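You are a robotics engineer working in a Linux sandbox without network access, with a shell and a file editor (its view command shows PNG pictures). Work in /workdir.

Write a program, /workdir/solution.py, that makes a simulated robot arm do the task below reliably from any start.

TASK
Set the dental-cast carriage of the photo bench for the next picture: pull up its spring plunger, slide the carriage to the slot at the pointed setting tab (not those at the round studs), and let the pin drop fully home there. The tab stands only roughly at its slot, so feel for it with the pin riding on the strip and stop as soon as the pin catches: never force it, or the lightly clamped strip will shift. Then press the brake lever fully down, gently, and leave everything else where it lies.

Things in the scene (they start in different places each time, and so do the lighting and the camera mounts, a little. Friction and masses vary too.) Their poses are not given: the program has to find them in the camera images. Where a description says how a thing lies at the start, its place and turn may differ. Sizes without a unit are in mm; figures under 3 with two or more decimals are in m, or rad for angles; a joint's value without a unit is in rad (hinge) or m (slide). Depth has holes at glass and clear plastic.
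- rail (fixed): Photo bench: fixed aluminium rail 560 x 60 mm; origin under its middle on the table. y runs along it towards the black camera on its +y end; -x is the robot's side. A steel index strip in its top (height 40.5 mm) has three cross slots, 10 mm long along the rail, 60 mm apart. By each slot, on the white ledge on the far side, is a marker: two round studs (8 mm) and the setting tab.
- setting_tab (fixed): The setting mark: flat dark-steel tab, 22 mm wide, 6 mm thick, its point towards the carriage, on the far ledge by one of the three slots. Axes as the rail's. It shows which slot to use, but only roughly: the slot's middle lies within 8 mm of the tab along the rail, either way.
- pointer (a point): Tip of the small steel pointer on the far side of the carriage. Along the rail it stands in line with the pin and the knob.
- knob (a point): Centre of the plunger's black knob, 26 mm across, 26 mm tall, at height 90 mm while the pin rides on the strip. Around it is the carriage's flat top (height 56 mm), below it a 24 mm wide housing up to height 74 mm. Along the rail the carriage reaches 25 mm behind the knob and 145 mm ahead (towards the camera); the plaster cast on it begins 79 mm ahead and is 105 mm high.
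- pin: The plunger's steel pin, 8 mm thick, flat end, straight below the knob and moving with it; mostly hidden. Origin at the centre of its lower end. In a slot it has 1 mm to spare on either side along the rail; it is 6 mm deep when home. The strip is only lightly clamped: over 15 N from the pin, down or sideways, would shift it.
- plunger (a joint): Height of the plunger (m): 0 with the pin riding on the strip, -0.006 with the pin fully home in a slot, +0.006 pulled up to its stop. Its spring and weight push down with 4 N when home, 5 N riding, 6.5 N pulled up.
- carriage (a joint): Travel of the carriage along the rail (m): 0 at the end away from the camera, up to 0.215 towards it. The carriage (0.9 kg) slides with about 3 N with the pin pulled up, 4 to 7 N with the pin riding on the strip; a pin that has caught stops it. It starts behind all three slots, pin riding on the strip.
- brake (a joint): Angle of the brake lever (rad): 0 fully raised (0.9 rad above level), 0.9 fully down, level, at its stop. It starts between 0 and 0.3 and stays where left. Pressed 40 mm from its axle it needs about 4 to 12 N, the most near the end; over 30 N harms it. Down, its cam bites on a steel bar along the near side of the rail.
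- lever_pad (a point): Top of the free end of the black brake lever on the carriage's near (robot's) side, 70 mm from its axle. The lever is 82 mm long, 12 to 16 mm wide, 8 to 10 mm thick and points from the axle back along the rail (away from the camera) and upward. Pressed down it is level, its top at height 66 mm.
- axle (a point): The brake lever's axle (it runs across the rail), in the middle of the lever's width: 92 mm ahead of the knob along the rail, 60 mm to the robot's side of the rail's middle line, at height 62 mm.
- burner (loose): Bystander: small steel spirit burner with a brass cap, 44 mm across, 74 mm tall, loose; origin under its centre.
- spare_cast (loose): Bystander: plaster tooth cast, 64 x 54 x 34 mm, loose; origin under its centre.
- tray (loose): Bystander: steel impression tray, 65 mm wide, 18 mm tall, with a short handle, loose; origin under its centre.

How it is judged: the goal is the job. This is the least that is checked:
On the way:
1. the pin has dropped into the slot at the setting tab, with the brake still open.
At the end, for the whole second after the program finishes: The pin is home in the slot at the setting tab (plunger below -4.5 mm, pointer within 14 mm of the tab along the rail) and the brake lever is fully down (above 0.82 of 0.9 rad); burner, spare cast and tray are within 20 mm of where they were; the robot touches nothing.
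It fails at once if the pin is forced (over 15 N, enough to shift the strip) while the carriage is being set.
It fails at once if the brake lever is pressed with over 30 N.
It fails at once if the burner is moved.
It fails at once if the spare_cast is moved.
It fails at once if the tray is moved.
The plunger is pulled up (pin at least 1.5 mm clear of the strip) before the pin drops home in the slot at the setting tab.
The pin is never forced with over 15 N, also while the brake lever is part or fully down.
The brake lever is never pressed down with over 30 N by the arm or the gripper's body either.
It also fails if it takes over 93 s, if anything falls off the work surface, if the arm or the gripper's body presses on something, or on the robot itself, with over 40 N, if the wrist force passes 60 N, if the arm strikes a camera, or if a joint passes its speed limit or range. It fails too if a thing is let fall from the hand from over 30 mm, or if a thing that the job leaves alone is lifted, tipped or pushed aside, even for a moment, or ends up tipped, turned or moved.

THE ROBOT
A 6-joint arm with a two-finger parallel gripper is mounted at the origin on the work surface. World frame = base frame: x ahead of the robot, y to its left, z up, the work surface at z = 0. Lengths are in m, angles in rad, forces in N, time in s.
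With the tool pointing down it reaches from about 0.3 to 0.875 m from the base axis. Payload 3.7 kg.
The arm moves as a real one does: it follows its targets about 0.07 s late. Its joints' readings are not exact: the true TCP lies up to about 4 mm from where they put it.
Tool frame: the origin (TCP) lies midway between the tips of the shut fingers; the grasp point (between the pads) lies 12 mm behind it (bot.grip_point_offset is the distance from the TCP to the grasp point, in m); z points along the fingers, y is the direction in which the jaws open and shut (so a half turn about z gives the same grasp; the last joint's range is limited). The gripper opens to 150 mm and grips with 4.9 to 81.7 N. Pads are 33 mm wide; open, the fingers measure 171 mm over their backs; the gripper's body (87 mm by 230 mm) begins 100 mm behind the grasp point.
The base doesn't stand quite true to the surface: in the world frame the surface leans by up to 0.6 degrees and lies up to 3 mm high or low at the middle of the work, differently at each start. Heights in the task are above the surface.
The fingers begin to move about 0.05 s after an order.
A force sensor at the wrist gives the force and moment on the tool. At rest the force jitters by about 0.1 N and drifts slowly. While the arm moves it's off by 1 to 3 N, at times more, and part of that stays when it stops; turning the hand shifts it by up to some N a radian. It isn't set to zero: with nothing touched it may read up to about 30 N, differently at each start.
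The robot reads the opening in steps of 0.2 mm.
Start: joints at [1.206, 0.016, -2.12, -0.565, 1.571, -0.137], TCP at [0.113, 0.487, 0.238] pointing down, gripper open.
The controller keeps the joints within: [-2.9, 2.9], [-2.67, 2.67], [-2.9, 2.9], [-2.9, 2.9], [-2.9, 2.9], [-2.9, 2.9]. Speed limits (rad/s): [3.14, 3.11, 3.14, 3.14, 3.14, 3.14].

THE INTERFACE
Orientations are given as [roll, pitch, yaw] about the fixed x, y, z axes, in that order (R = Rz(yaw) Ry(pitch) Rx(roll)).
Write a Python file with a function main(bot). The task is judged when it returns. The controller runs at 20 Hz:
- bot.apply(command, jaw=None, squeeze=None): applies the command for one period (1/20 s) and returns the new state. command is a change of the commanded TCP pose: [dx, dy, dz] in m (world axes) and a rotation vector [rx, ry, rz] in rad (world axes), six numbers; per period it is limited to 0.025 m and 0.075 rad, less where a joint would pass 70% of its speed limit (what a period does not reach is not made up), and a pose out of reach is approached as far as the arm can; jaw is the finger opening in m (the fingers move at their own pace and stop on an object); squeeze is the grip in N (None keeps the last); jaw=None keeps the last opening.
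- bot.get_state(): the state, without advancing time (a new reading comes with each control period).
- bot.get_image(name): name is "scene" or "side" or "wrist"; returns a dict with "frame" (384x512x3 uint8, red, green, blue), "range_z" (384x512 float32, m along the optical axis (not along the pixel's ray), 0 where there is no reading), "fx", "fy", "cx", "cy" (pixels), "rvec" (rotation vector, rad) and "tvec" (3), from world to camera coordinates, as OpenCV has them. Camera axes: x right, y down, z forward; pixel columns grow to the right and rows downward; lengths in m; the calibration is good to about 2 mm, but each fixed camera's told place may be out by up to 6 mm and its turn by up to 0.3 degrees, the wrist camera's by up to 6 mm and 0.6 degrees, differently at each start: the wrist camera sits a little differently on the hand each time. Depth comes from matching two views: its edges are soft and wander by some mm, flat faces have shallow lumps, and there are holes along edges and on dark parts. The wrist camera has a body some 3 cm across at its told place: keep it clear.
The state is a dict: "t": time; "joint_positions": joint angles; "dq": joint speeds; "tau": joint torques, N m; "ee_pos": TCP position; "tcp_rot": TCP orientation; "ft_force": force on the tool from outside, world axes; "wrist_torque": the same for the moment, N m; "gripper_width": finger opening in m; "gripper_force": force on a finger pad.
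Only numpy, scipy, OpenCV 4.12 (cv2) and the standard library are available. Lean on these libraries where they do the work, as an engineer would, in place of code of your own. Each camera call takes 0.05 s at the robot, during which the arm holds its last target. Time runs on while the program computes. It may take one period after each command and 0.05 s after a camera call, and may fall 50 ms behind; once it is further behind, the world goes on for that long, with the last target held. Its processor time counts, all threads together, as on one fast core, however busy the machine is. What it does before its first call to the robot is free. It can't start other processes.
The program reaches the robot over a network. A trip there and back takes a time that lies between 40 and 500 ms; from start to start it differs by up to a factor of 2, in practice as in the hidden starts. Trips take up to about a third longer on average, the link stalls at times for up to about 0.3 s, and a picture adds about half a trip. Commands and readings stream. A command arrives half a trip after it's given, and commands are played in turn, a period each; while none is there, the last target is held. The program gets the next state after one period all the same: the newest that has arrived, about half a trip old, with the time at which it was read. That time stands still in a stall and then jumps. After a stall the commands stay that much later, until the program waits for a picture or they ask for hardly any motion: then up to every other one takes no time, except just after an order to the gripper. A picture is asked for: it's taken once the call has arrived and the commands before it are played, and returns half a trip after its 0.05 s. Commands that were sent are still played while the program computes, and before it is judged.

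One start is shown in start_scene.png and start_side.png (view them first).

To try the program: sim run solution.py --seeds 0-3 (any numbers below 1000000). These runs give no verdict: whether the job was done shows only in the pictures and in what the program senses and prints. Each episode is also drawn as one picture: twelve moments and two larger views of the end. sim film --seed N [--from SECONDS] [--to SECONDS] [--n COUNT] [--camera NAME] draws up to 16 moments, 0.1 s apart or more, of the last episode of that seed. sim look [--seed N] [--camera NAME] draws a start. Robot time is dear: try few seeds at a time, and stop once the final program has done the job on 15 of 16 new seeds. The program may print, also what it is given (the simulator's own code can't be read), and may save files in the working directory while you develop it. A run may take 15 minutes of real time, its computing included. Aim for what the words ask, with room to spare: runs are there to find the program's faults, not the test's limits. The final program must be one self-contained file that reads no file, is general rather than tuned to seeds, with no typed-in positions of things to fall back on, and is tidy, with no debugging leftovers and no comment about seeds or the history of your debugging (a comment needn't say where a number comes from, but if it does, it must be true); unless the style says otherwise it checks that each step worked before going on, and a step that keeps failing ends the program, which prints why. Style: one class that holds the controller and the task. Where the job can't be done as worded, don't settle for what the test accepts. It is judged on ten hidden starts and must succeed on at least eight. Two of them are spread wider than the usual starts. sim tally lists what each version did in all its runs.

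View /workdir/start_scene.png

View /workdir/start_side.png

```bash
cd /workdir; ls -la; sim --help; nproc; python3 -c "import numpy,scipy,cv2;print(numpy.__version__,scipy.__version__,cv2.__version__)"; python3 -c "import matplotlib"
```

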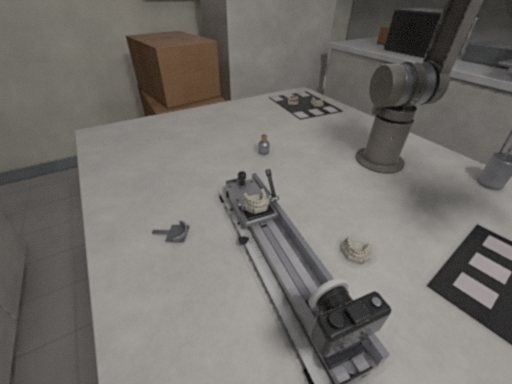

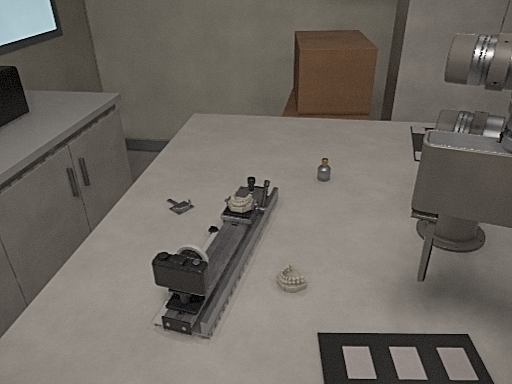

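```text
total 516
drwxr-xr-x  3 agent agent   4096 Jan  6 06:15 .
drwxr-xr-x 23 root  root    4096 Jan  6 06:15 ..
drwxr-xr-x  2 agent agent   4096 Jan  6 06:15 pics
-rw-r--r--  1 agent agent 240743 Jan  1  1970 start_scene.png
-rw-r--r--  1 agent agent 270732 Jan  1  1970 start_side.png
usage: sim [-h] {run,look,film,tally} ...

positional arguments:
  {run,look,film,tally}

options:
  -h, --help            show this help message and exit
4
2.3.5 1.16.1 4.12.0
Traceback (most recent call last):
  File "<string>", line 1, in <module>
    import matplotlib
ModuleNotFoundError: No module named 'matplotlib'
```

```bash
cd /workdir; for c in run look film tally; do sim $c --help; done; ls pics; sim look --seed 0 --camera wrist; sim tally
```

```text
usage: sim run [-h] [--seeds SEEDS] [--film] program

positional arguments:
  program

options:
  -h, --help     show this help message and exit
  --seeds SEEDS
  --film
usage: sim look [-h] [--seed SEED] [--camera CAMERA]

options:
  -h, --help       show this help message and exit
  --seed SEED
  --camera CAMERA
usage: sim film [-h] [--seed SEED] [--from START] [--to STOP] [--n N]
                [--camera CAMERA]

options:
  -h, --help       show this help message and exit
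  --seed SEED
  --from START
  --to STOP
  --n N
  --camera CAMERA
usage: sim tally [-h] [program]

positional arguments:
  program

options:
  -h, --help  show this help message and exit
picture: /workdir/pics/look_1.png
no runs yet
```

View /workdir/pics/look_1.png

```bash
cd /workdir; for s in 1 2 3 4 5 6; do sim look --seed $s --camera scene; done; ls pics
```

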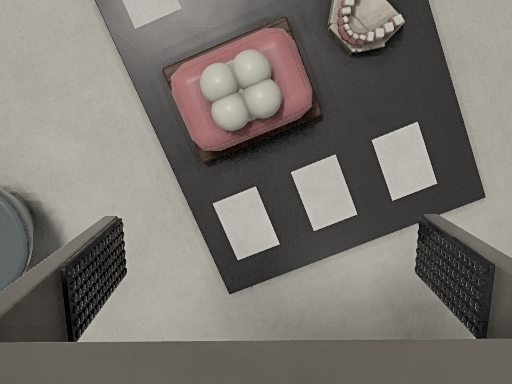

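```text
picture: /workdir/pics/look_2.png
picture: /workdir/pics/look_3.png
picture: /workdir/pics/look_4.png
picture: /workdir/pics/look_5.png
picture: /workdir/pics/look_6.png
picture: /workdir/pics/look_7.png
look_1.png
look_2.png
look_3.png
look_4.png
look_5.png
look_6.png
look_7.png
```

```bash
cd /workdir; python3 -c "
import cv2,numpy as np
im=[cv2.imread(f'pics/look_{i}.png') for i in range(2,8)]
cv2.imwrite('pics/t.png',np.vstack([np.hstack(im[:3]),np.hstack(im[3:])]))"
```

View /workdir/pics/t.png

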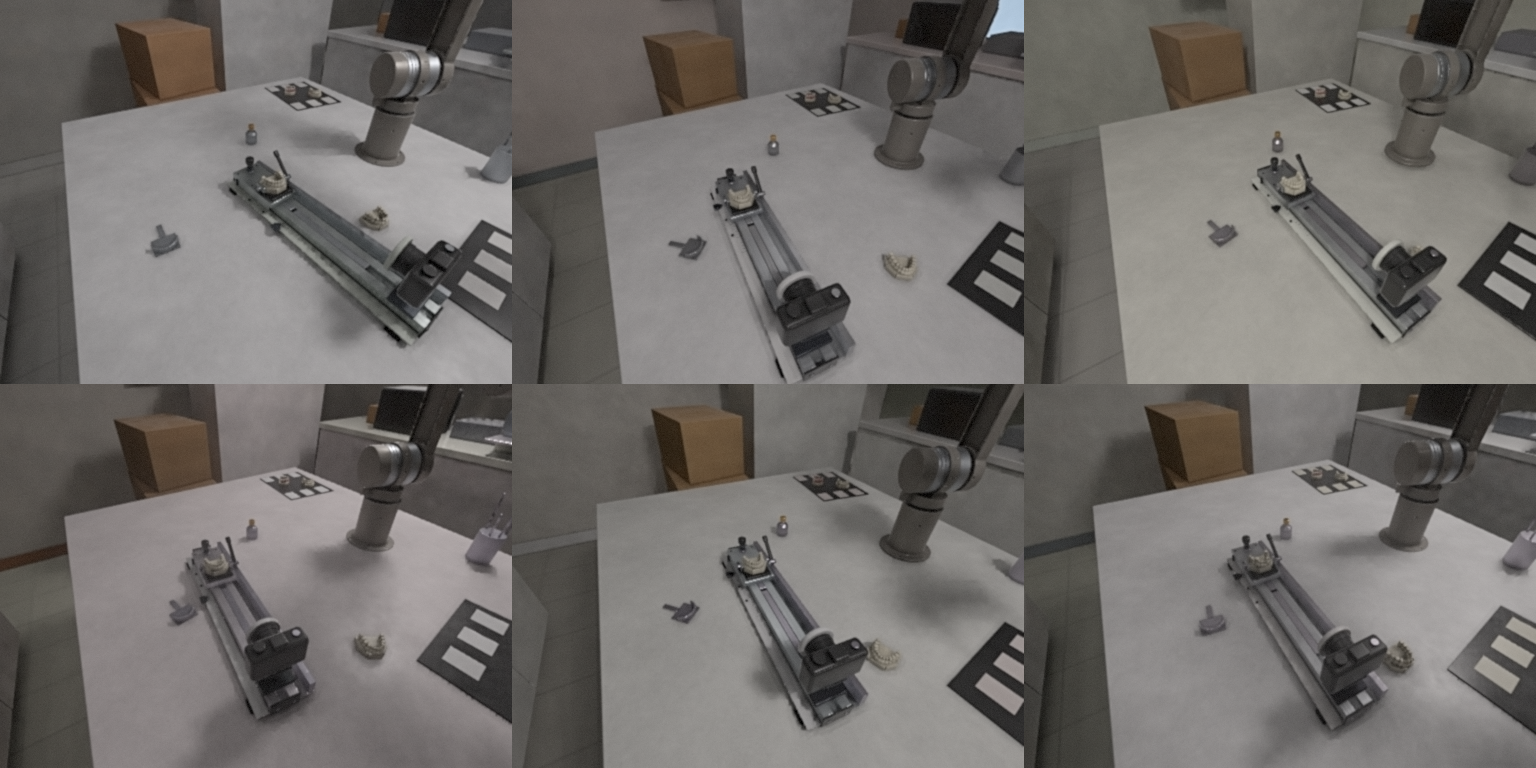

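```bash
cd /workdir; mkdir -p data; cat > ex1.py <<'E'
import numpy as np, pickle, time, os
from scipy.spatial.transform import Rotation as Rot
def main(bot):
    out={}
    s=bot.get_state(); print(s, bot.grip_point_offset, [a for a in dir(bot) if a[0]!='_'])
    for n in ('scene','side','wrist'):
        out[n]=bot.get_image(n); print(bot.get_state()['t'])
    out['s0']=bot.get_state()
    p=np.array(s['ee_pos']); R=Rot.from_euler('xyz',s['tcp_rot'])
    log=[]
    def go(p1,R1,T):
        nonlocal p,R
        n=int(T*20); d=np.array(p1)-p; r=(R1*R.inv()).as_rotvec(); u0=0
        for i in range(1,n+1):
            u=i/n; u=u*u*(3-2*u)
            log.append((bot.apply(np.r_[d,r]*(u-u0)),p+d*u)); u0=u
        p=np.array(p1);R=R1
        for i in range(12): log.append((bot.apply(np.zeros(6)),p))
    go(p+[0,0,.12],R,1)
    for k,(q,yaw) in enumerate([([.55,-.1,.33],0),([.55,-.1,.2],0)]):
        Rn=Rot.from_euler('xyz',[np.pi,0,np.pi+yaw])
        go(q,Rn,3 if k==0 else 1.5)
        out['w%d'%k]=bot.get_image('wrist'); out['ws%d'%k]=bot.get_state(); print(out['ws%d'%k])
    out['log']=log
    pickle.dump(out,open('data/ex1_%d.pk'%len(os.listdir('data')),'wb'))
E
python3 -c "
import numpy as np
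" ; sed -i 's/Rn=Rot.from_euler.*/Rn=Rot.from_euler("xyz",[np.pi,0,(0 if abs(s["tcp_rot"][2])<1.57 else np.pi)+yaw])/' ex1.py; sim run ex1.py --seeds 0
```

```text
seed 0: ran (10.53 s, 0.11 s of it while the program computed)
  peaks (forces smoothed over 0.04 s; joint_speed as a share of its limit): {'wrist_N': 0.88, 'joint_speed': 0.3}
  printed:
    {'t': 0.0, 'joint_positions': array([ 1.20616994,  0.01615425, -2.1195837 , -0.56426119,  1.57080109,
           -0.13687917]), 'dq': array([ 0.00158763, -0.00330404, -0.00349294, -0.00185772, -0.00280302,
           -0.00026743]), 'tau': array([ 2.72408406e-03, -2.11318670e+01,  1.82446278e+01, -4.78216633e+00,
           -6.67198972e-03,  8.17021363e-03]), 'ee_pos': array([0.11284866, 0.48693451, 0.23831269]), 'tcp_rot': array([-3.14149509e+00,  6.73418847e-04,  1.34304914e+00]), 'ft_force': array([  9.18467857,  17.98228769, -30.14133946]), 'wrist_torque': array([ 0.46838604, -0.56911349, -0.19576561]), 'gripper_force': 0.0, 'gripper_width': 0.15} 0.0115 ['MotionError', 'apply', 'get_image', 'get_state', 'grip_point_offset']
    0.2667
    0.6833
    1.0083
    {'t': 6.5917, 'joint_positions': array([-0.30209318,  0.06209585, -1.76434783, -0.2562405 ,  1.57082779,
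           -0.30194739]), 'dq': array([-0.00102259,  0.001817  ,  0.00372631, -0.00057668,  0.00065269,
           -0.00175896]), 'tau': array([  1.00451031, -19.83650401,  19.97670144,  -5.67275135,
             0.1993069 ,   0.17886231]), 'ee_pos': array([ 0.5499283 , -0.09992036,  0.33016158]), 'tcp_rot': array([ 3.14144630e+00, -5.75671208e-04, -1.45738054e-04]), 'ft_force': array([ 14.34818142,  12.07207881, -30.29392822]), 'wrist_torque': array([ 0.12446784, -0.401341  , -0.10378004]), 'gripper_force': 0.0, 'gripper_width': 0.15}
    {'t': 9.0917, 'joint_positions': array([-0.30186562,  0.21124505, -2.03545927, -0.67589344,  1.5709101 ,
           -0.30194175]), 'dq': array([ 0.00436068, -0.00212593, -0.00336122, -0.00103238, -0.00289514,
           -0.00070514]), 'tau': array([  2.06724956, -26.93770147,  17.05061959,  -5.30183183,
             0.17294768,   0.19833611]), 'ee_pos': array([ 0.54991162, -0.09975909,  0.19977762]), 'tcp_rot': array([-3.14147970e+00, -1.99390228e-05,  7.61284746e-05]), 'ft_force': array([ 14.23022728,  11.96303117, -30.09080679]), 'wrist_torque': array([ 0.13558446, -0.40121306, -0.10206285]), 'gripper_force': 0.0, 'gripper_width': 0.15}
seed 0 drawn, picture: /workdir/pics/film_1_0.png
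1 run
```

```bash
cd /workdir; cat > v.py <<'E'
import pickle,numpy as np,cv2
from scipy.spatial.transform import Rotation as Rot
np.set_printoptions(precision=4,suppress=True,linewidth=150)
def cloud(im):
    z=im['range_z'];v,u=np.indices(z.shape)
    P=np.stack([(u-im['cx'])/im['fx']*z,(v-im['cy'])/im['fy']*z,z],-1)
    R=Rot.from_rotvec(np.ravel(im['rvec'])).as_matrix()
    return (P-np.ravel(im['tvec']))@R, z>0
def show(im,lo=-.01,hi=.13):
    P,ok=cloud(im); h=cv2.applyColorMap(np.clip((P[...,2]-lo)/(hi-lo)*255,0,255).astype('u1'),cv2.COLORMAP_TURBO);h[~ok]=0
    return np.hstack([im['frame'][...,::-1],h])
E
python3 -c "
from v import *
o=pickle.load(open('data/ex1_0.pk','rb'))
for n in ['scene','side','wrist','w0','w1']:
    im=o[n];R=Rot.from_rotvec(im['rvec']).as_matrix();print(n,im['fx'],im['fy'],im['cx'],im['cy'],-R.T@im['tvec'],R)
cv2.imwrite('pics/t.png',cv2.resize(np.vstack([show(o[n]) for n in ['scene','w0','w1']]),None,fx=1.5,fy=1.5))
for s,p in o['log'][::3]: print(s['t'],s['ee_pos']-p,s['ft_force'])
"
```

View /workdir/pics/t.png

```text
scene 263.0859781294942 263.0859781294942 252.6525132908424 189.32928069724946 [0.8046 0.4858 0.5438] [[-0.8791  0.4765  0.0111]
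 [ 0.3049  0.5801 -0.7553]
 [-0.3663 -0.6606 -0.6553]]
side 417.04008857088917 417.04008857088917 246.88253617656412 194.2849207258965 [0.3441 0.9904 0.6549] [[-0.973  -0.2301  0.0163]
 [-0.1263  0.4724 -0.8723]
 [ 0.193  -0.8508 -0.4887]]
wrist 416.9764095968308 416.9764095968308 257.4767966495599 191.43583846863726 [0.1233 0.5562 0.4438] [[ 0.974  -0.2264 -0.0014]
 [-0.2206 -0.9504  0.2193]
 [-0.051  -0.2133 -0.9757]]
w0 416.9764095968308 416.9764095968308 257.4767966495599 191.43583846863726 [ 0.6195 -0.0944  0.5355] [[-0.0008 -1.     -0.0012]
 [-0.9759  0.0005  0.2184]
 [-0.2183  0.0014 -0.9759]]
w1 416.9764095968308 416.9764095968308 257.4767966495599 191.43583846863726 [ 0.6196 -0.0943  0.4052] [[-0.0005 -1.     -0.0014]
 [-0.9758  0.0002  0.2187]
 [-0.2187  0.0015 -0.9758]]
1.0583 [-0.      0.     -0.0008] [  9.1344  17.9396 -30.2142]
1.2333 [-0.     -0.     -0.0124] [  9.1498  17.8876 -30.2364]
1.3833 [-0.0001 -0.0003 -0.0316] [  9.2786  18.4512 -31.1871]
1.5083 [-0.0002 -0.0003 -0.0466] [  9.5523  18.2889 -31.0629]
1.675 [ 0.0003  0.0009 -0.0487] [  9.1086  18.1857 -29.8473]
1.8 [-0.0001 -0.0001 -0.0513] [  8.6383  18.2466 -30.8982]
1.9583 [ 0.0002  0.0006 -0.0335] [  9.6988  17.4562 -30.0764]
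2.1083 [ 0.0003  0.0008 -0.0121] [  9.1185  18.1778 -29.6694]
2.2667 [0.0003 0.0009 0.001 ] [  8.9462  18.1911 -29.1642]
2.4333 [0.0001 0.0003 0.0011] [  9.0935  18.0731 -30.4765]
2.575 [-0.      0.0001  0.0007] [  9.156   17.9995 -30.3636]
2.7333 [-0.0014  0.002   0.0007] [  9.1513  18.08   -30.4677]
2.8833 [-0.0086  0.0117  0.0009] [  9.149   17.9669 -30.3415]
3.0333 [-0.0197  0.0266  0.0005] [  9.0597  18.3379 -29.8921]
3.1833 [-0.0294  0.0394  0.001 ] [  8.8716  18.1023 -30.5018]
3.3333 [-0.0375  0.0505  0.0024] [  9.6046  17.8738 -30.6133]
3.475 [-0.0459  0.0616  0.003 ] [  9.6838  18.3431 -30.6664]
3.625 [-0.0522  0.0699  0.0035] [  9.5503  17.6846 -31.3493]
3.7583 [-0.0601  0.0804  0.0041] [ 11.0131  17.5694 -29.4766]
3.9333 [-0.0593  0.0792  0.0041] [ 10.523   17.9716 -31.0334]
4.0833 [-0.0616  0.0822  0.0044] [ 12.0325  15.9452 -29.9165]
4.225 [-0.0644  0.0859  0.0047] [ 12.3908  15.5924 -29.5785]
4.3833 [-0.0632  0.0828  0.0046] [ 11.1109  17.0526 -30.3399]
4.5333 [-0.0623  0.0806  0.0041] [ 13.6857  16.6184 -30.963 ]
4.6833 [-0.0597  0.077   0.0038] [ 13.0595  13.1559 -29.6744]
4.825 [-0.0574  0.0739  0.0037] [ 14.0867  14.4781 -30.9893]
4.9833 [-0.0505  0.0646  0.0032] [ 15.1208  13.6512 -29.4642]
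5.125 [-0.0455  0.0578  0.0028] [ 12.7526  13.1938 -30.9708]
5.2833 [-0.0363  0.0455  0.0021] [ 14.9552  12.2121 -30.555 ]
5.4 [-0.0313  0.0388  0.0018] [ 13.8422  13.0127 -31.2384]
5.575 [-0.0174  0.0205  0.001 ] [ 14.1319  12.068  -29.664 ]
5.7333 [-0.0056  0.0063  0.0004] [ 15.168   11.4598 -29.455 ]
5.875 [-0.0007  0.0005 -0.    ] [ 14.8453  11.4959 -30.0073]
6.025 [-0.0002  0.0001  0.    ] [ 14.4128  12.0544 -30.1454]
6.1667 [-0.0002  0.0001  0.    ] [ 14.2665  12.0494 -30.1668]
6.7083 [-0.      0.      0.0019] [ 14.3063  12.1114 -30.2638]
6.85 [0.     0.0001 0.0099] [ 14.4781  12.0966 -30.2791]
7.0083 [ 0.0009 -0.0002  0.0221] [ 14.2849  11.9294 -29.3392]
7.1583 [ 0.0004 -0.0001  0.0287] [ 14.6216  12.6648 -29.0064]
7.3083 [0.     0.0001 0.0326] [ 14.5169  12.1489 -29.9009]
7.4583 [-0.0001  0.0001  0.0345] [ 14.2761  12.6887 -29.8838]
7.6 [-0.0002  0.0001  0.0348] [ 14.458   12.1911 -30.4492]
7.7583 [-0.0003  0.0002  0.03  ] [ 14.1294  12.3249 -29.7172]
7.8917 [-0.0004  0.0002  0.0253] [ 14.7369  12.4942 -29.911 ]
8.0417 [-0.0008  0.0004  0.0159] [ 14.0943  12.2357 -30.8898]
8.2083 [-0.0001  0.0001  0.0055] [ 13.767   12.3226 -29.969 ]
8.35 [-0.0003  0.0001  0.    ] [ 14.1424  11.6522 -30.2129]
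8.5083 [-0.0001  0.0002 -0.0002] [ 14.3069  12.0915 -30.1728]
8.6417 [-0.      0.0002 -0.0002] [ 14.2884  11.9292 -30.0532]
```

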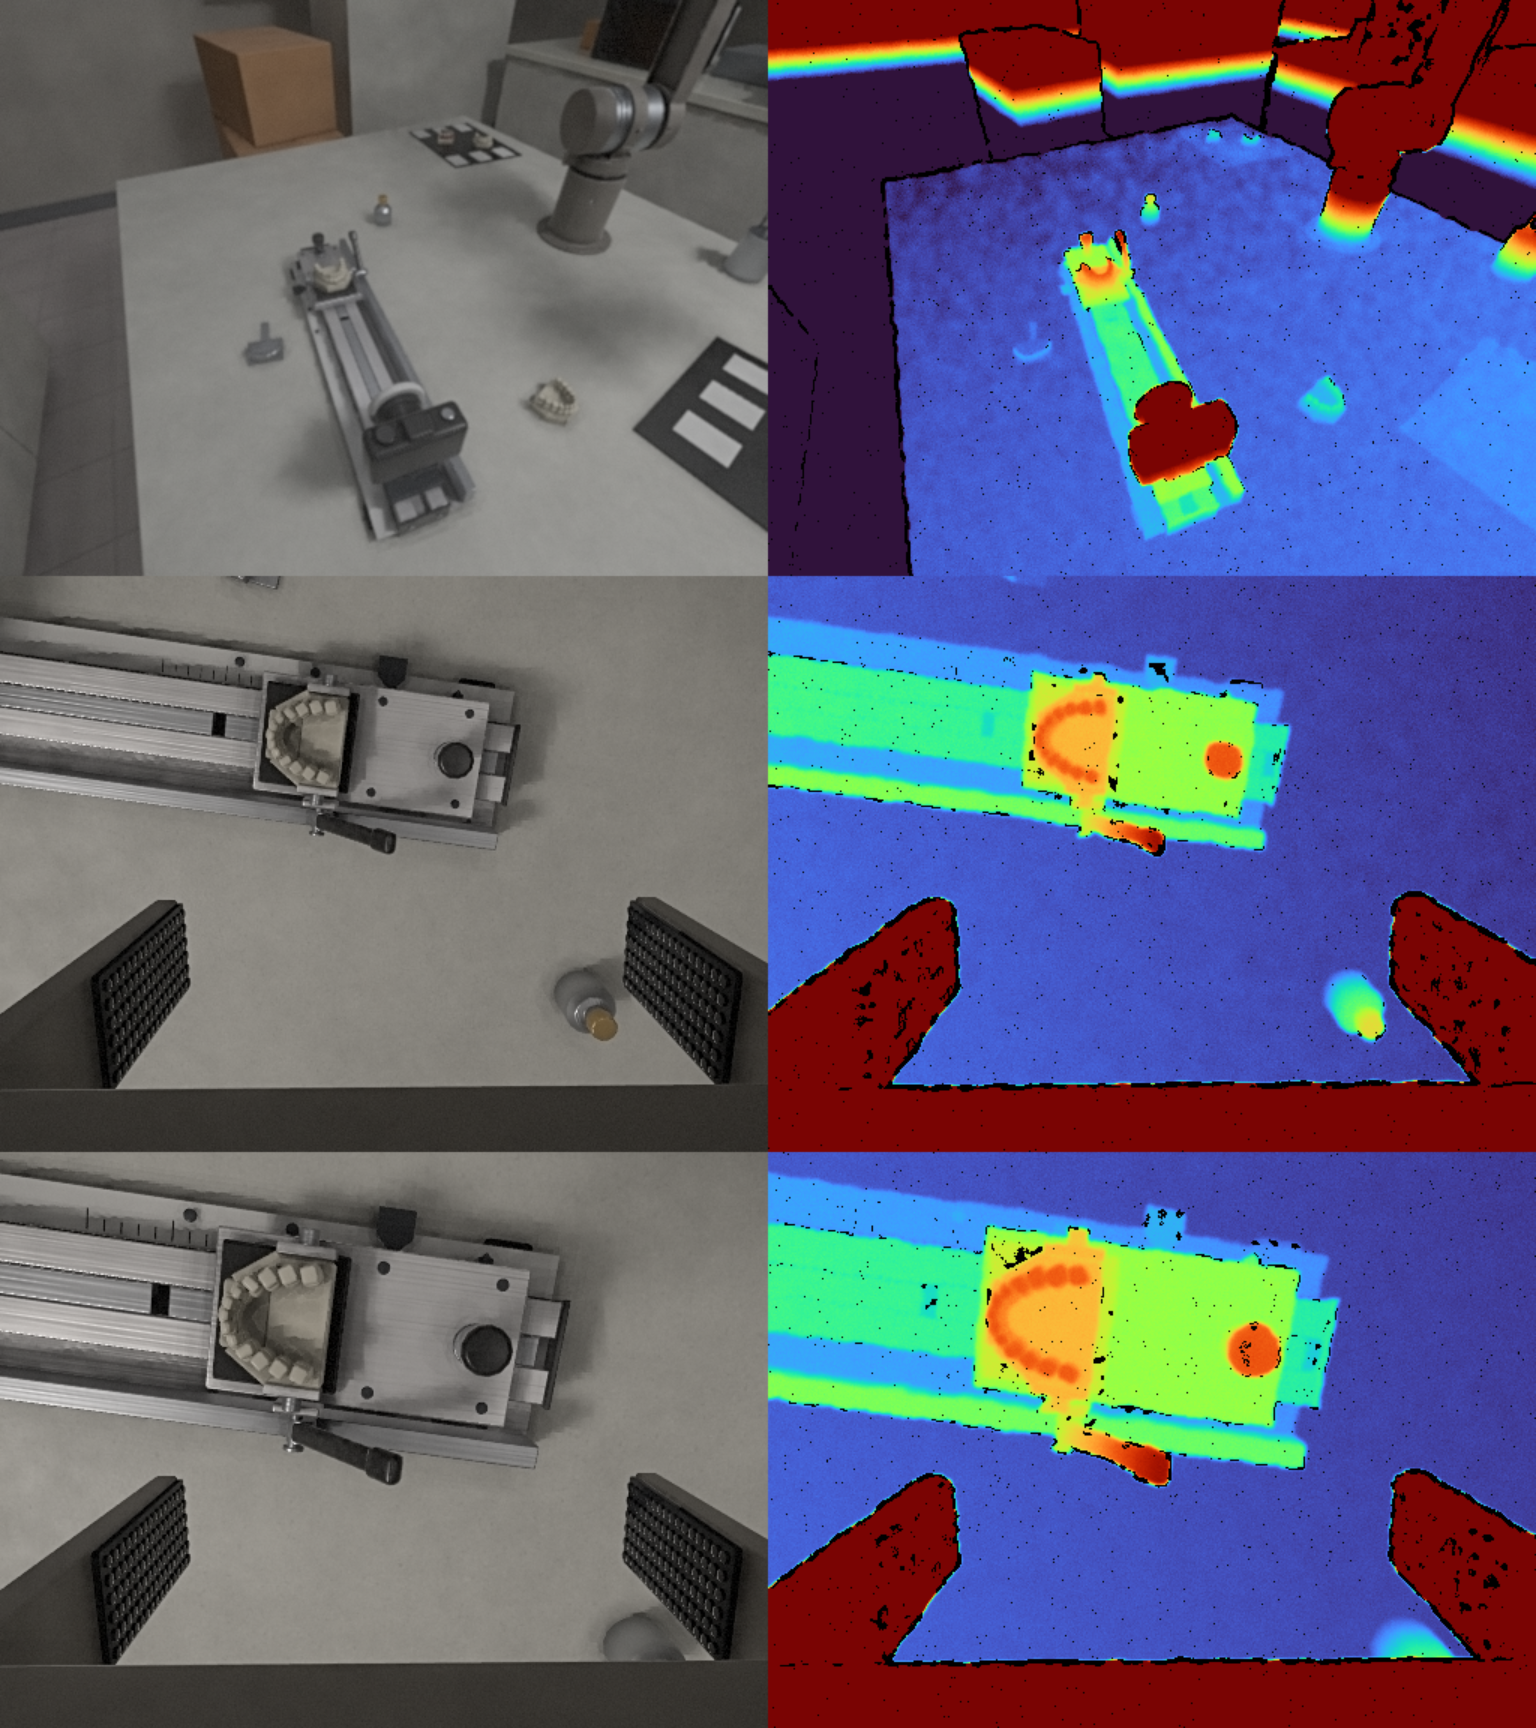

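```bash
cd /workdir; python3 -c "
from v import *
o=pickle.load(open('data/ex1_0.pk','rb'))
im=o['w1'];P,ok=cloud(im)
cv2.imwrite('pics/t.png',cv2.resize(im['frame'][10:230,80:400,::-1],None,fx=5,fy=5,interpolation=cv2.INTER_CUBIC))
for n,(u,v) in dict(table=(450,120),table2=(50,250),table3=(250,280),table4=(250,15),knob=(328,130),top=(280,120),rail=(30,70),strip=(40,90),ledge=(40,35),tab=(262,56),bar=(50,163),pad=(255,210),slot=(107,98)).items(): print(n,np.median(P[v-2:v+3,u-2:u+3].reshape(-1,3),0))
P,ok=cloud(o['scene']);print(P[290,280],P[280,280],P[260,265],P[158,212])
"
```

View /workdir/pics/t.png

View /workdir/pics/film_1_0.png

```text
table [ 0.5989 -0.2786 -0.0007]
table2 [0.4709 0.1157 0.0058]
table3 [ 0.4353 -0.0859  0.003 ]
table4 [ 0.6932 -0.087   0.0004]
knob [ 0.5972 -0.1445  0.1033]
top [ 0.602  -0.1123  0.0573]
rail [0.6425 0.0955 0.044 ]
strip [0.6263 0.089  0.0446]
ledge [0.6734 0.0965 0.0198]
tab [ 0.6555 -0.0977  0.0227]
bar [0.5657 0.0832 0.0539]
pad [ 0.5429 -0.0921  0.1217]
slot [0.6197 0.0367 0.035 ]
[0.6706 0.333  0.1734] [0.6622 0.3198 0.1745] [0.6601 0.2718 0.1633] [ 0.5983 -0.1352  0.1054]
```

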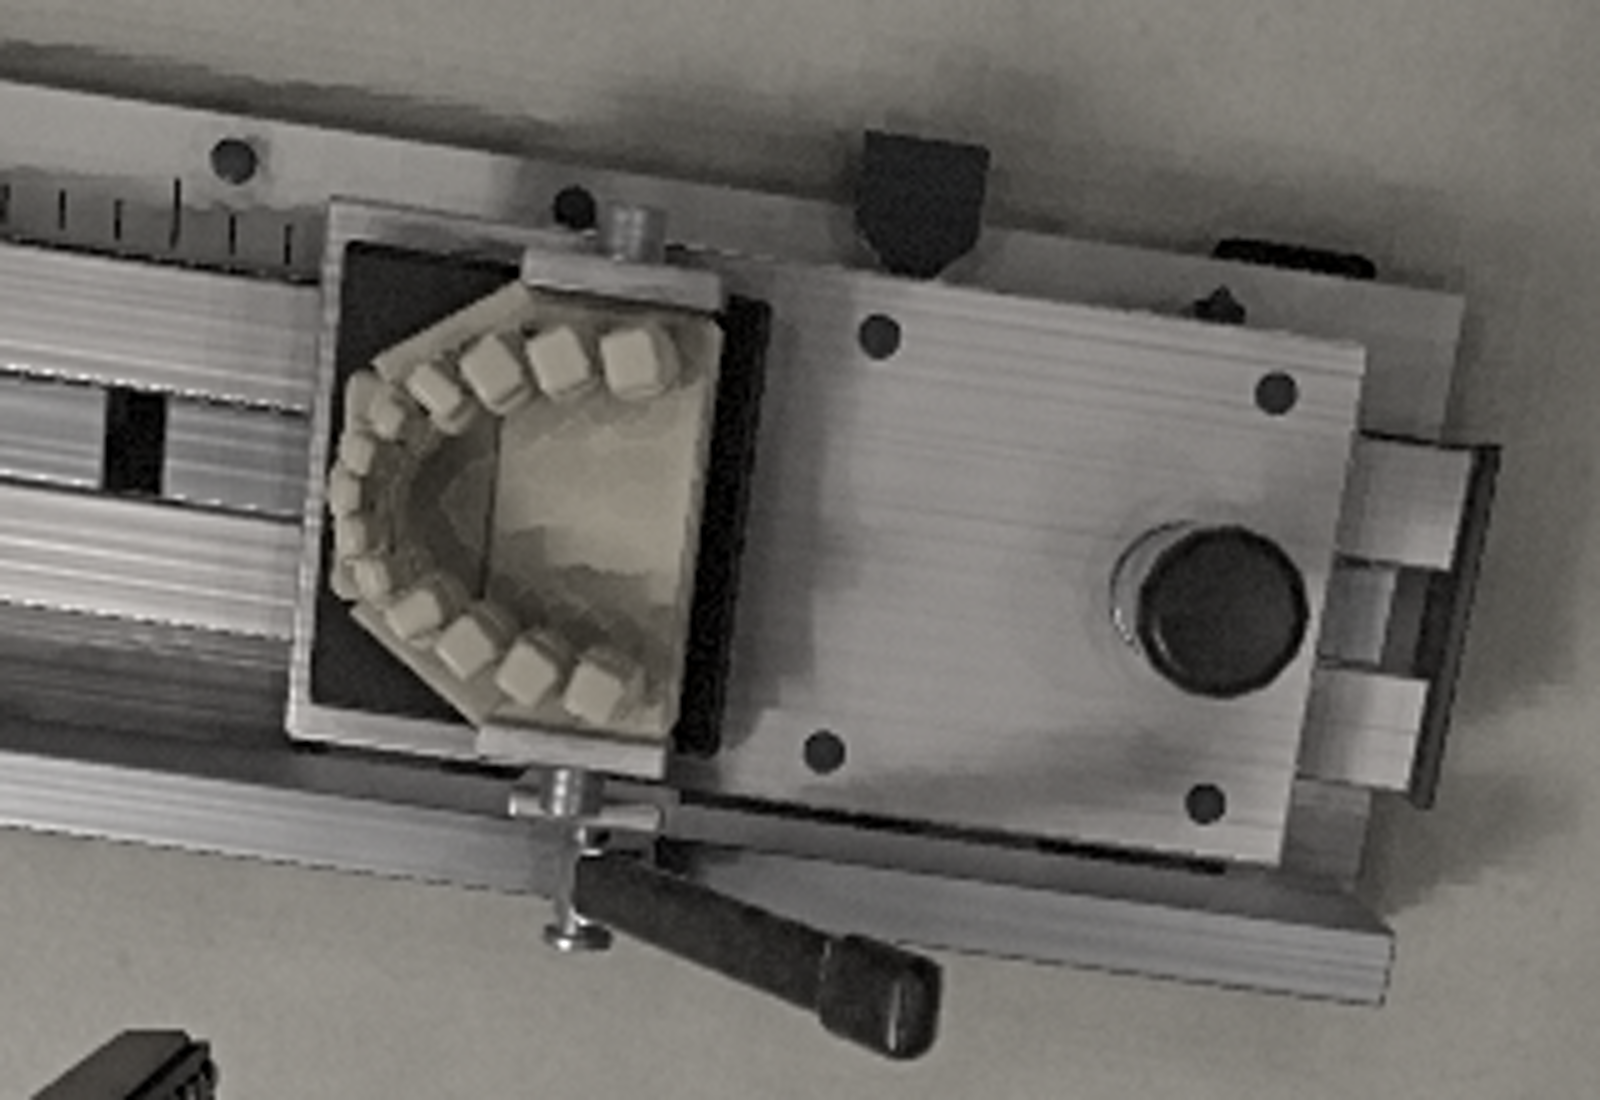

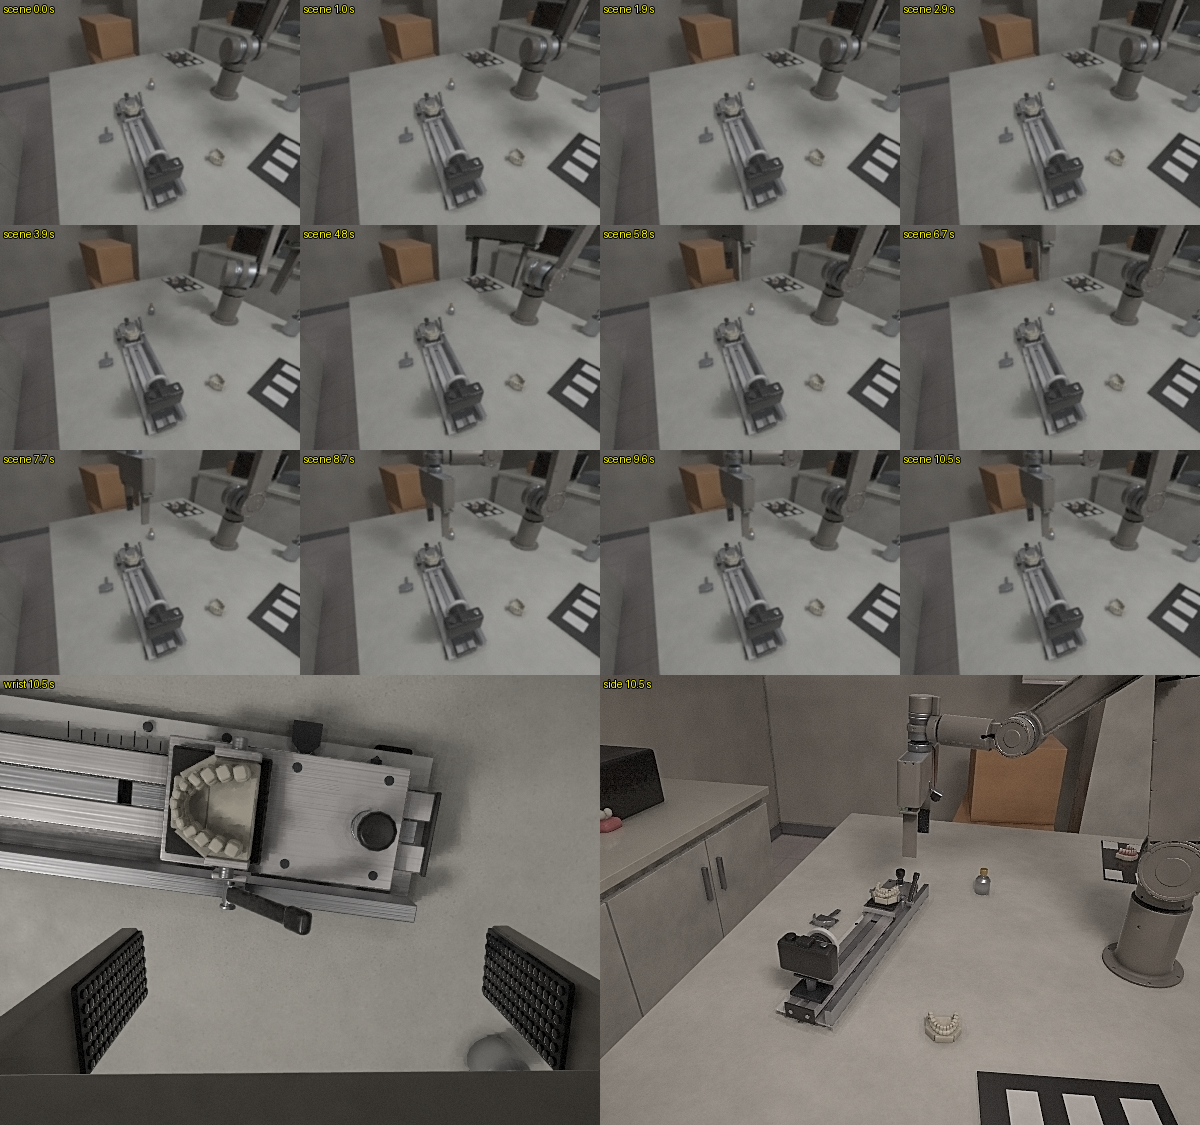

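```bash
cd /workdir; python3 -c "
from v import *
o=pickle.load(open('data/ex1_0.pk','rb'))
rows=[]
for a,b in (('wrist','s0'),('w0','ws0'),('w1','ws1')):
    im=o[a];s=o[b];P,ok=cloud(im)
    Q=(P-s['ee_pos'])@Rot.from_euler('xyz',s['tcp_rot']).as_matrix()
    m=ok&(Q[...,2]<.02)&(Q[...,2]>-.08)
    q=Q[m];c=im['frame'][m]
    def pl(i,j):
        I=np.full((500,900,3),255,'u1');I[250,:]=200;I[:,450]=200
        u=np.clip((q[:,i]*5000+450).astype(int),0,899);v=np.clip((q[:,j]*5000+250).astype(int),0,499);I[v,u]=0;return I
    rows.append(np.hstack([pl(1,2),pl(1,0),pl(0,2)[:,250:650]]))
cv2.imwrite('pics/t.png',np.vstack(rows[:2]+[cv2.resize(o['w0']['frame'][200:350,:,::-1],(2200,645),interpolation=cv2.INTER_CUBIC)]))
"
```

View /workdir/pics/t.png

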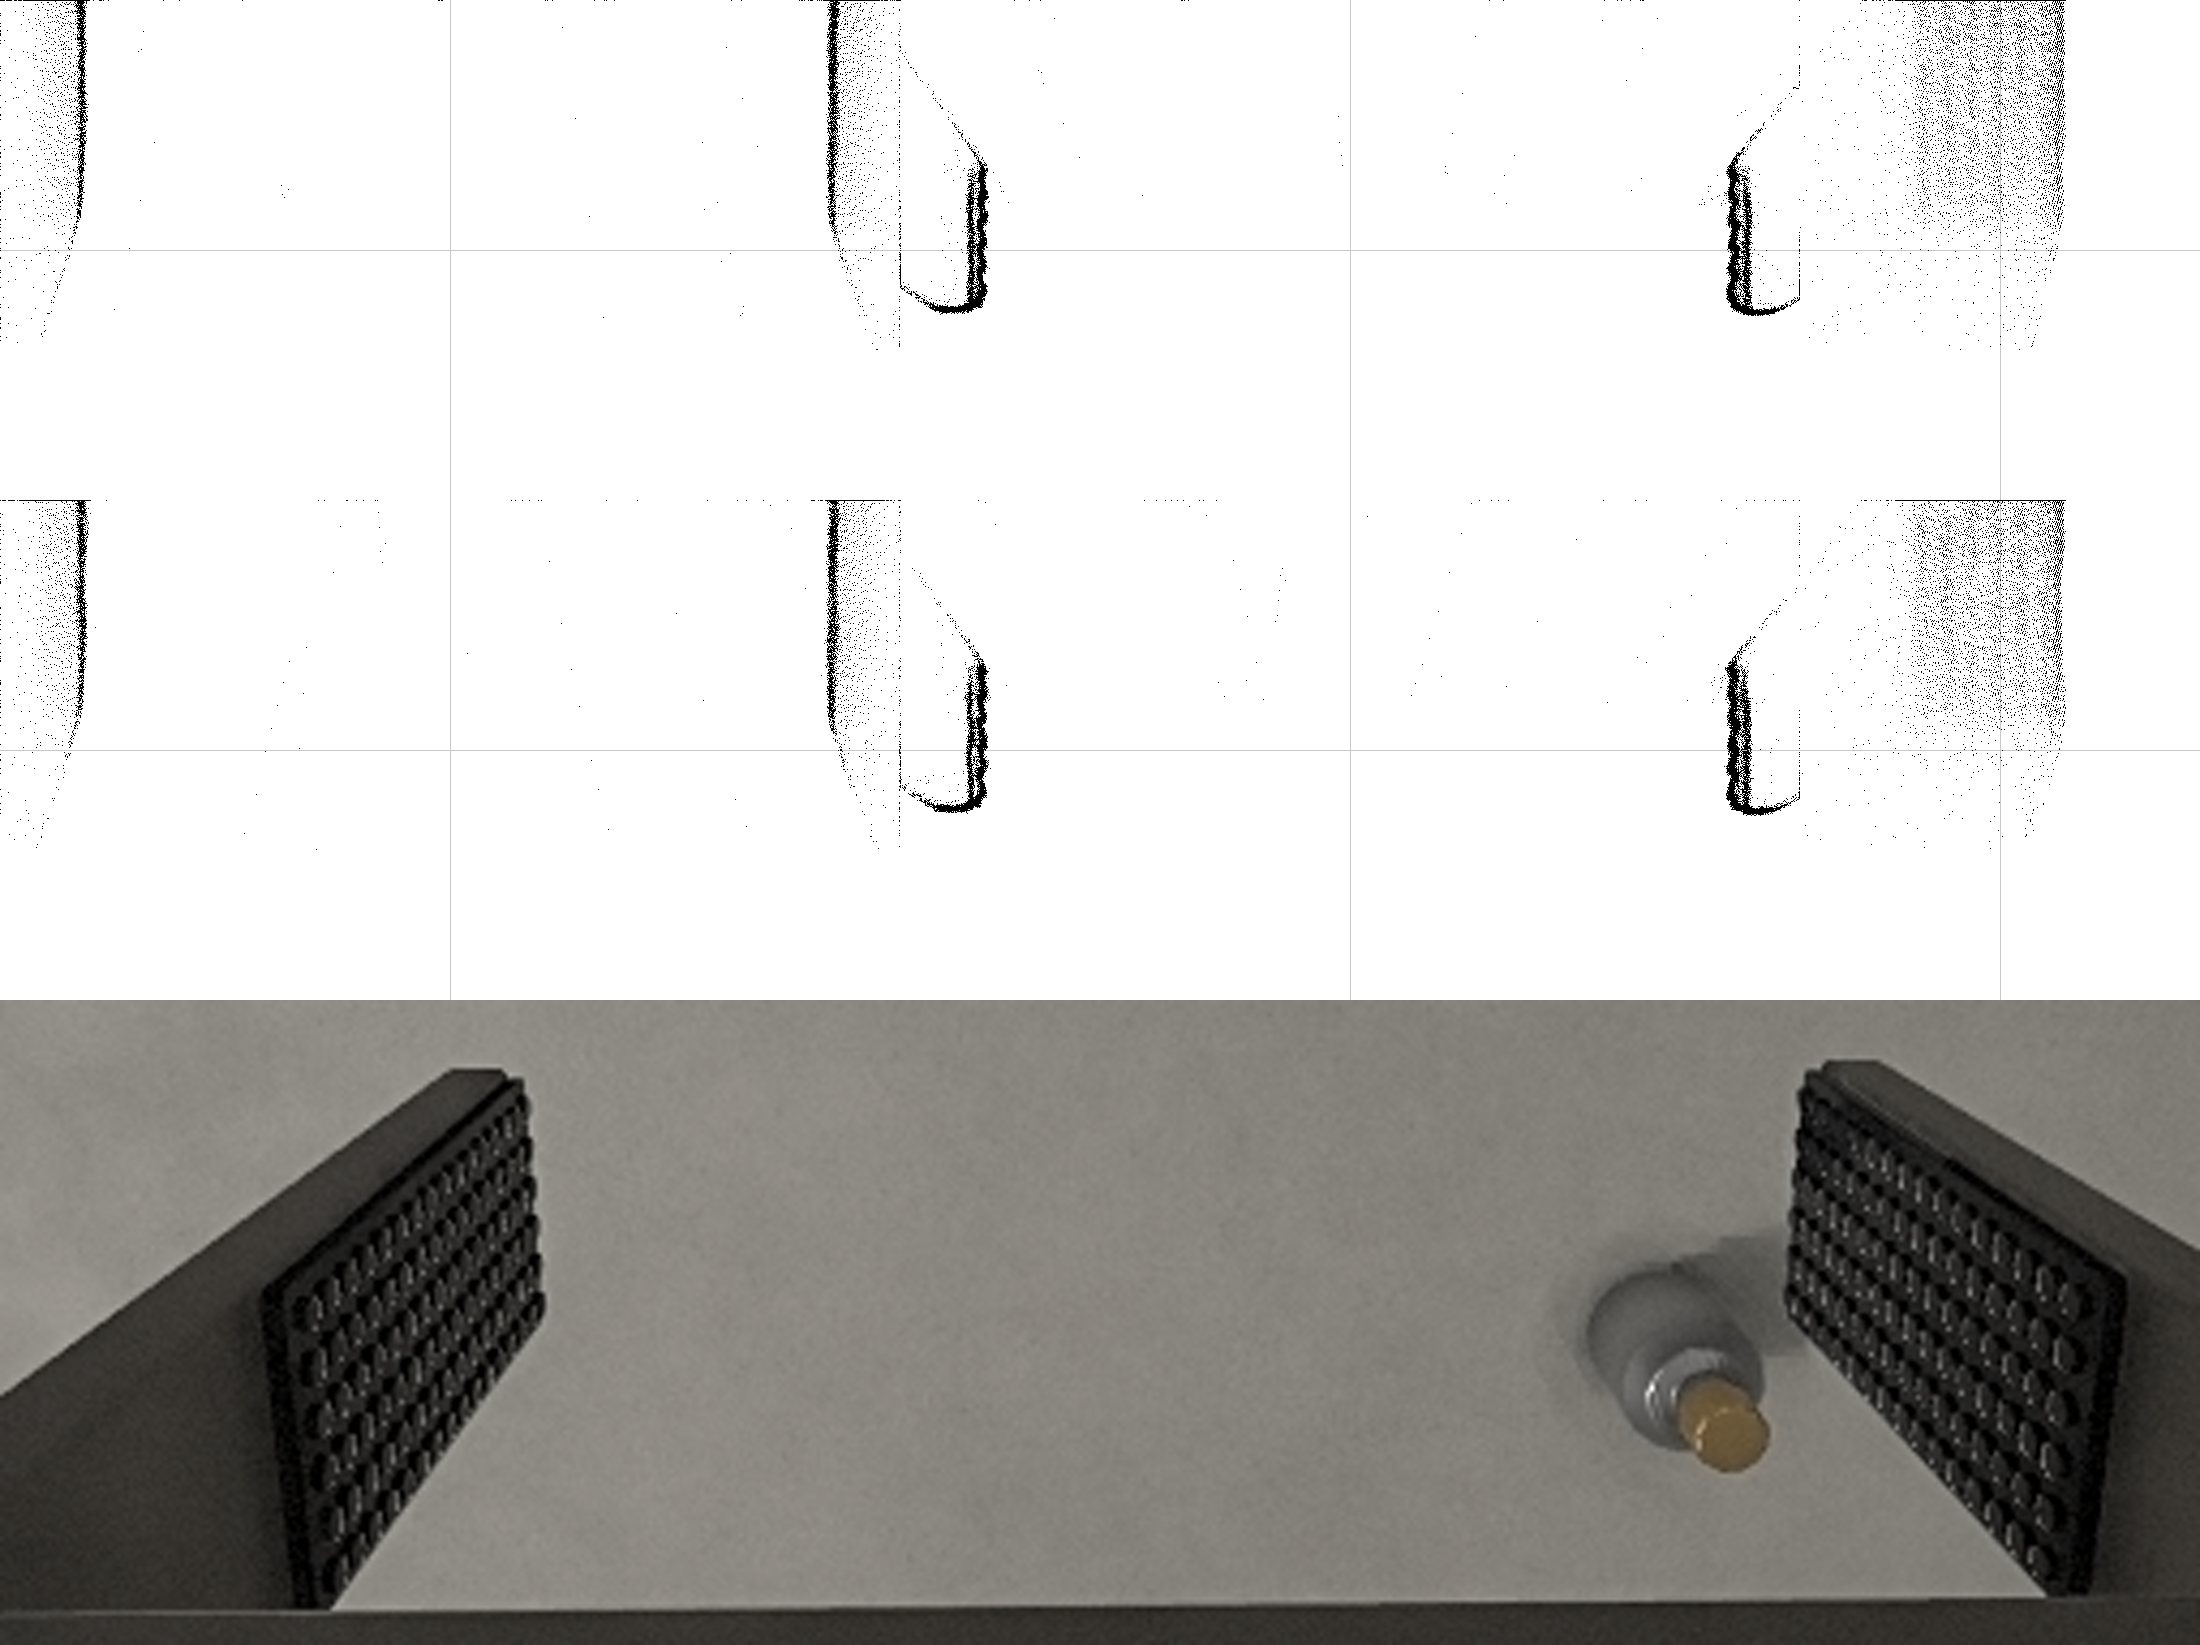

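```bash
cd /workdir; cat > base.py <<'E'
import cv2
import numpy as np
from scipy.spatial.transform import Rotation

UP = np.array([0.0, 0.0, 1.0])
class TaskError(Exception): pass

class Base:
    def __init__(self, bot):
        self.bot = bot
        self.state = bot.get_state()
        self.pos = np.array(self.state["ee_pos"])
        self.rot = Rotation.from_euler("xyz", self.state["tcp_rot"])
        self.log=[]; self.tag=''; self.ims={}
        self.camera_shift=np.zeros(3)

    def step(self, delta=(0,0,0), turn=(0,0,0), **grip):
        self.state = self.bot.apply(np.r_[delta, turn], **grip)
        self.pos = self.pos + delta
        self.log.append((self.tag,self.pos.copy(),self.state))

    def hold(self, seconds, **grip):
        for _ in range(round(seconds*20)): self.step(**grip)

    def move(self, goal, speed, rot=None, **grip):
        delta = goal - self.pos
        turn = np.zeros(3) if rot is None else (rot*self.rot.inv()).as_rotvec()
        n = int(np.ceil(20*max(1.5*np.linalg.norm(delta)/speed, 1.5*np.linalg.norm(turn)/1.0, 0.2)))
        u = np.linspace(0,1,n+1)
        for share in np.diff(u*u*(3-2*u)): self.step(delta*share, turn*share, **grip)
        if rot is not None: self.rot = rot

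    def settle(self):
        for _ in range(40):
            self.step()
            if np.linalg.norm(self.state['ee_pos']-self.pos)<0.0005 and np.abs(self.state['dq']).max()<0.012: return

    @staticmethod
    def cloud(image):
        depth = image["range_z"]
        v, u = np.indices(depth.shape, dtype=np.float32)
        points = np.dstack([(u-image["cx"])/image["fx"]*depth, (v-image["cy"])/image["fy"]*depth, depth])
        points = (points - np.ravel(image["tvec"])) @ cv2.Rodrigues(np.asarray(image["rvec"],float))[0]
        points[depth<=0] = np.nan
        return points

    @staticmethod
    def table_plane(points):
        p = points[::4, ::4].reshape(-1,3); p = p[np.abs(p[:,2])<0.02]
        A = np.c_[p[:,:2], np.ones(len(p))]
        plane = np.array([0,0,np.median(p[:,2])])
        for tol in (0.008,0.005,0.003,0.002):
            near = np.abs(A@plane-p[:,2])<tol
            plane = np.linalg.lstsq(A[near],p[near,2],rcond=None)[0]
        return plane

    def find_bench(self, image):
        points = self.cloud(image)
        plane = self.table_plane(points)
        p = points.reshape(-1,3)
        h = p[:,2]-p[:,:2]@plane[:2]-plane[2]
        reach = np.hypot(p[:,0],p[:,1])
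        keep = (h>0.028)&(h<0.22)&(reach>0.2)&(reach<1.0)
        p,h=p[keep],h[keep]
        cell=0.008
        ij = ((p[:,:2]+1)/cell).astype(int)
        grid=np.zeros((251,251),np.uint8); grid[ij[:,0],ij[:,1]]=1
        n,lab,stats,_=cv2.connectedComponentsWithStats(cv2.morphologyEx(grid,cv2.MORPH_CLOSE,np.ones((3,3))))
        best=1+np.argmax(stats[1:,4])
        m=lab[ij[:,0],ij[:,1]]==best
        p,h=p[m],h[m]
        low=p[(h>0.035)&(h<0.06),:2]
        ang=np.radians(np.arange(0,180,0.5))
        ax=np.c_[np.cos(ang),np.sin(ang)]
        lo,hi=np.percentile(low[::3]@ax.T,[2,98],axis=0)
        across=ax[np.argmin(hi-lo)]
        along=np.array([-across[1],across[0]])
        if (np.median(p[h>0.14,:2],0)-np.median(low,0))@along<0: along=-along
        across=np.array([along[1],-along[0]])
        back=np.percentile(p[:,:2]@along,0.3)
        car=(p[:,:2]@along<back+0.3)&(h>0.08)&(h<0.11)
        return along,across,back,np.median(p[car,:2]@across),np.median(p[car,:2]@along),plane

    def rectify(self, image, origin, axes, xs, ys, z):
        X,Y=np.meshgrid(xs,ys,indexing='ij')
        W=origin+np.dstack([X,Y,np.full_like(X,z)])@axes
        C=W@cv2.Rodrigues(np.asarray(image["rvec"],float))[0].T+np.ravel(image['tvec'])
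        u=(C[...,0]/C[...,2]*image['fx']+image['cx']).astype('f4');v=(C[...,1]/C[...,2]*image['fy']+image['cy']).astype('f4')
        return cv2.remap(cv2.cvtColor(image['frame'],cv2.COLOR_RGB2GRAY),u,v,cv2.INTER_LINEAR).astype('f4')
E
cat > ex2.py <<'E'
import pickle,os
def main(bot):
    b=Base(bot)
    b.ims['scene']=bot.get_image('scene');b.ims['side']=bot.get_image('side');b.ims['w']=(bot.get_image('wrist'),bot.get_state())
    al,ac,back,mid,cast,plane=b.find_bench(b.ims['scene'])
    print(al,back,mid,cast)
    yaw=np.arctan2(ac[1],ac[0]); R=Rotation.from_euler('xyz',[np.pi,0,yaw])
    b.move(b.pos+[0,0,.05],.3)
    for k,(dy,z) in enumerate([(.05,.27),(-.02,.19),(-.11,.15)]):
        b.move(np.r_[ac*(mid-.035)+al*(cast+dy),z],.5,R);b.settle()
        b.ims[k]=(bot.get_image('wrist'),bot.get_state());print(b.state['t'])
    pickle.dump(b.ims,open('data/ex2_%d.pk'%len(os.listdir('data')),'wb'))
E
python3 -c "
from v import *;from base import *
o=pickle.load(open('data/ex1_0.pk','rb'))
b=Base.__new__(Base)
import time;t=time.time()
print(b.find_bench(o['scene']),time.time()-t);print(b.find_bench(o['side']))
"
```

```text
(array([0.1305, 0.9914]), array([ 0.9914, -0.1305]), np.float64(-0.10714305655996408), np.float64(0.6118544712752138), np.float64(0.040694279614433074), array([-0.0044,  0.0093,  0.0066])) 0.6253576278686523
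(array([0.1478, 0.989 ]), array([ 0.989 , -0.1478]), np.float64(-0.08973301378477401), np.float64(0.6037594602712737), np.float64(0.05585920665834666), array([-0.0045,  0.0067, -0.0009]))
```

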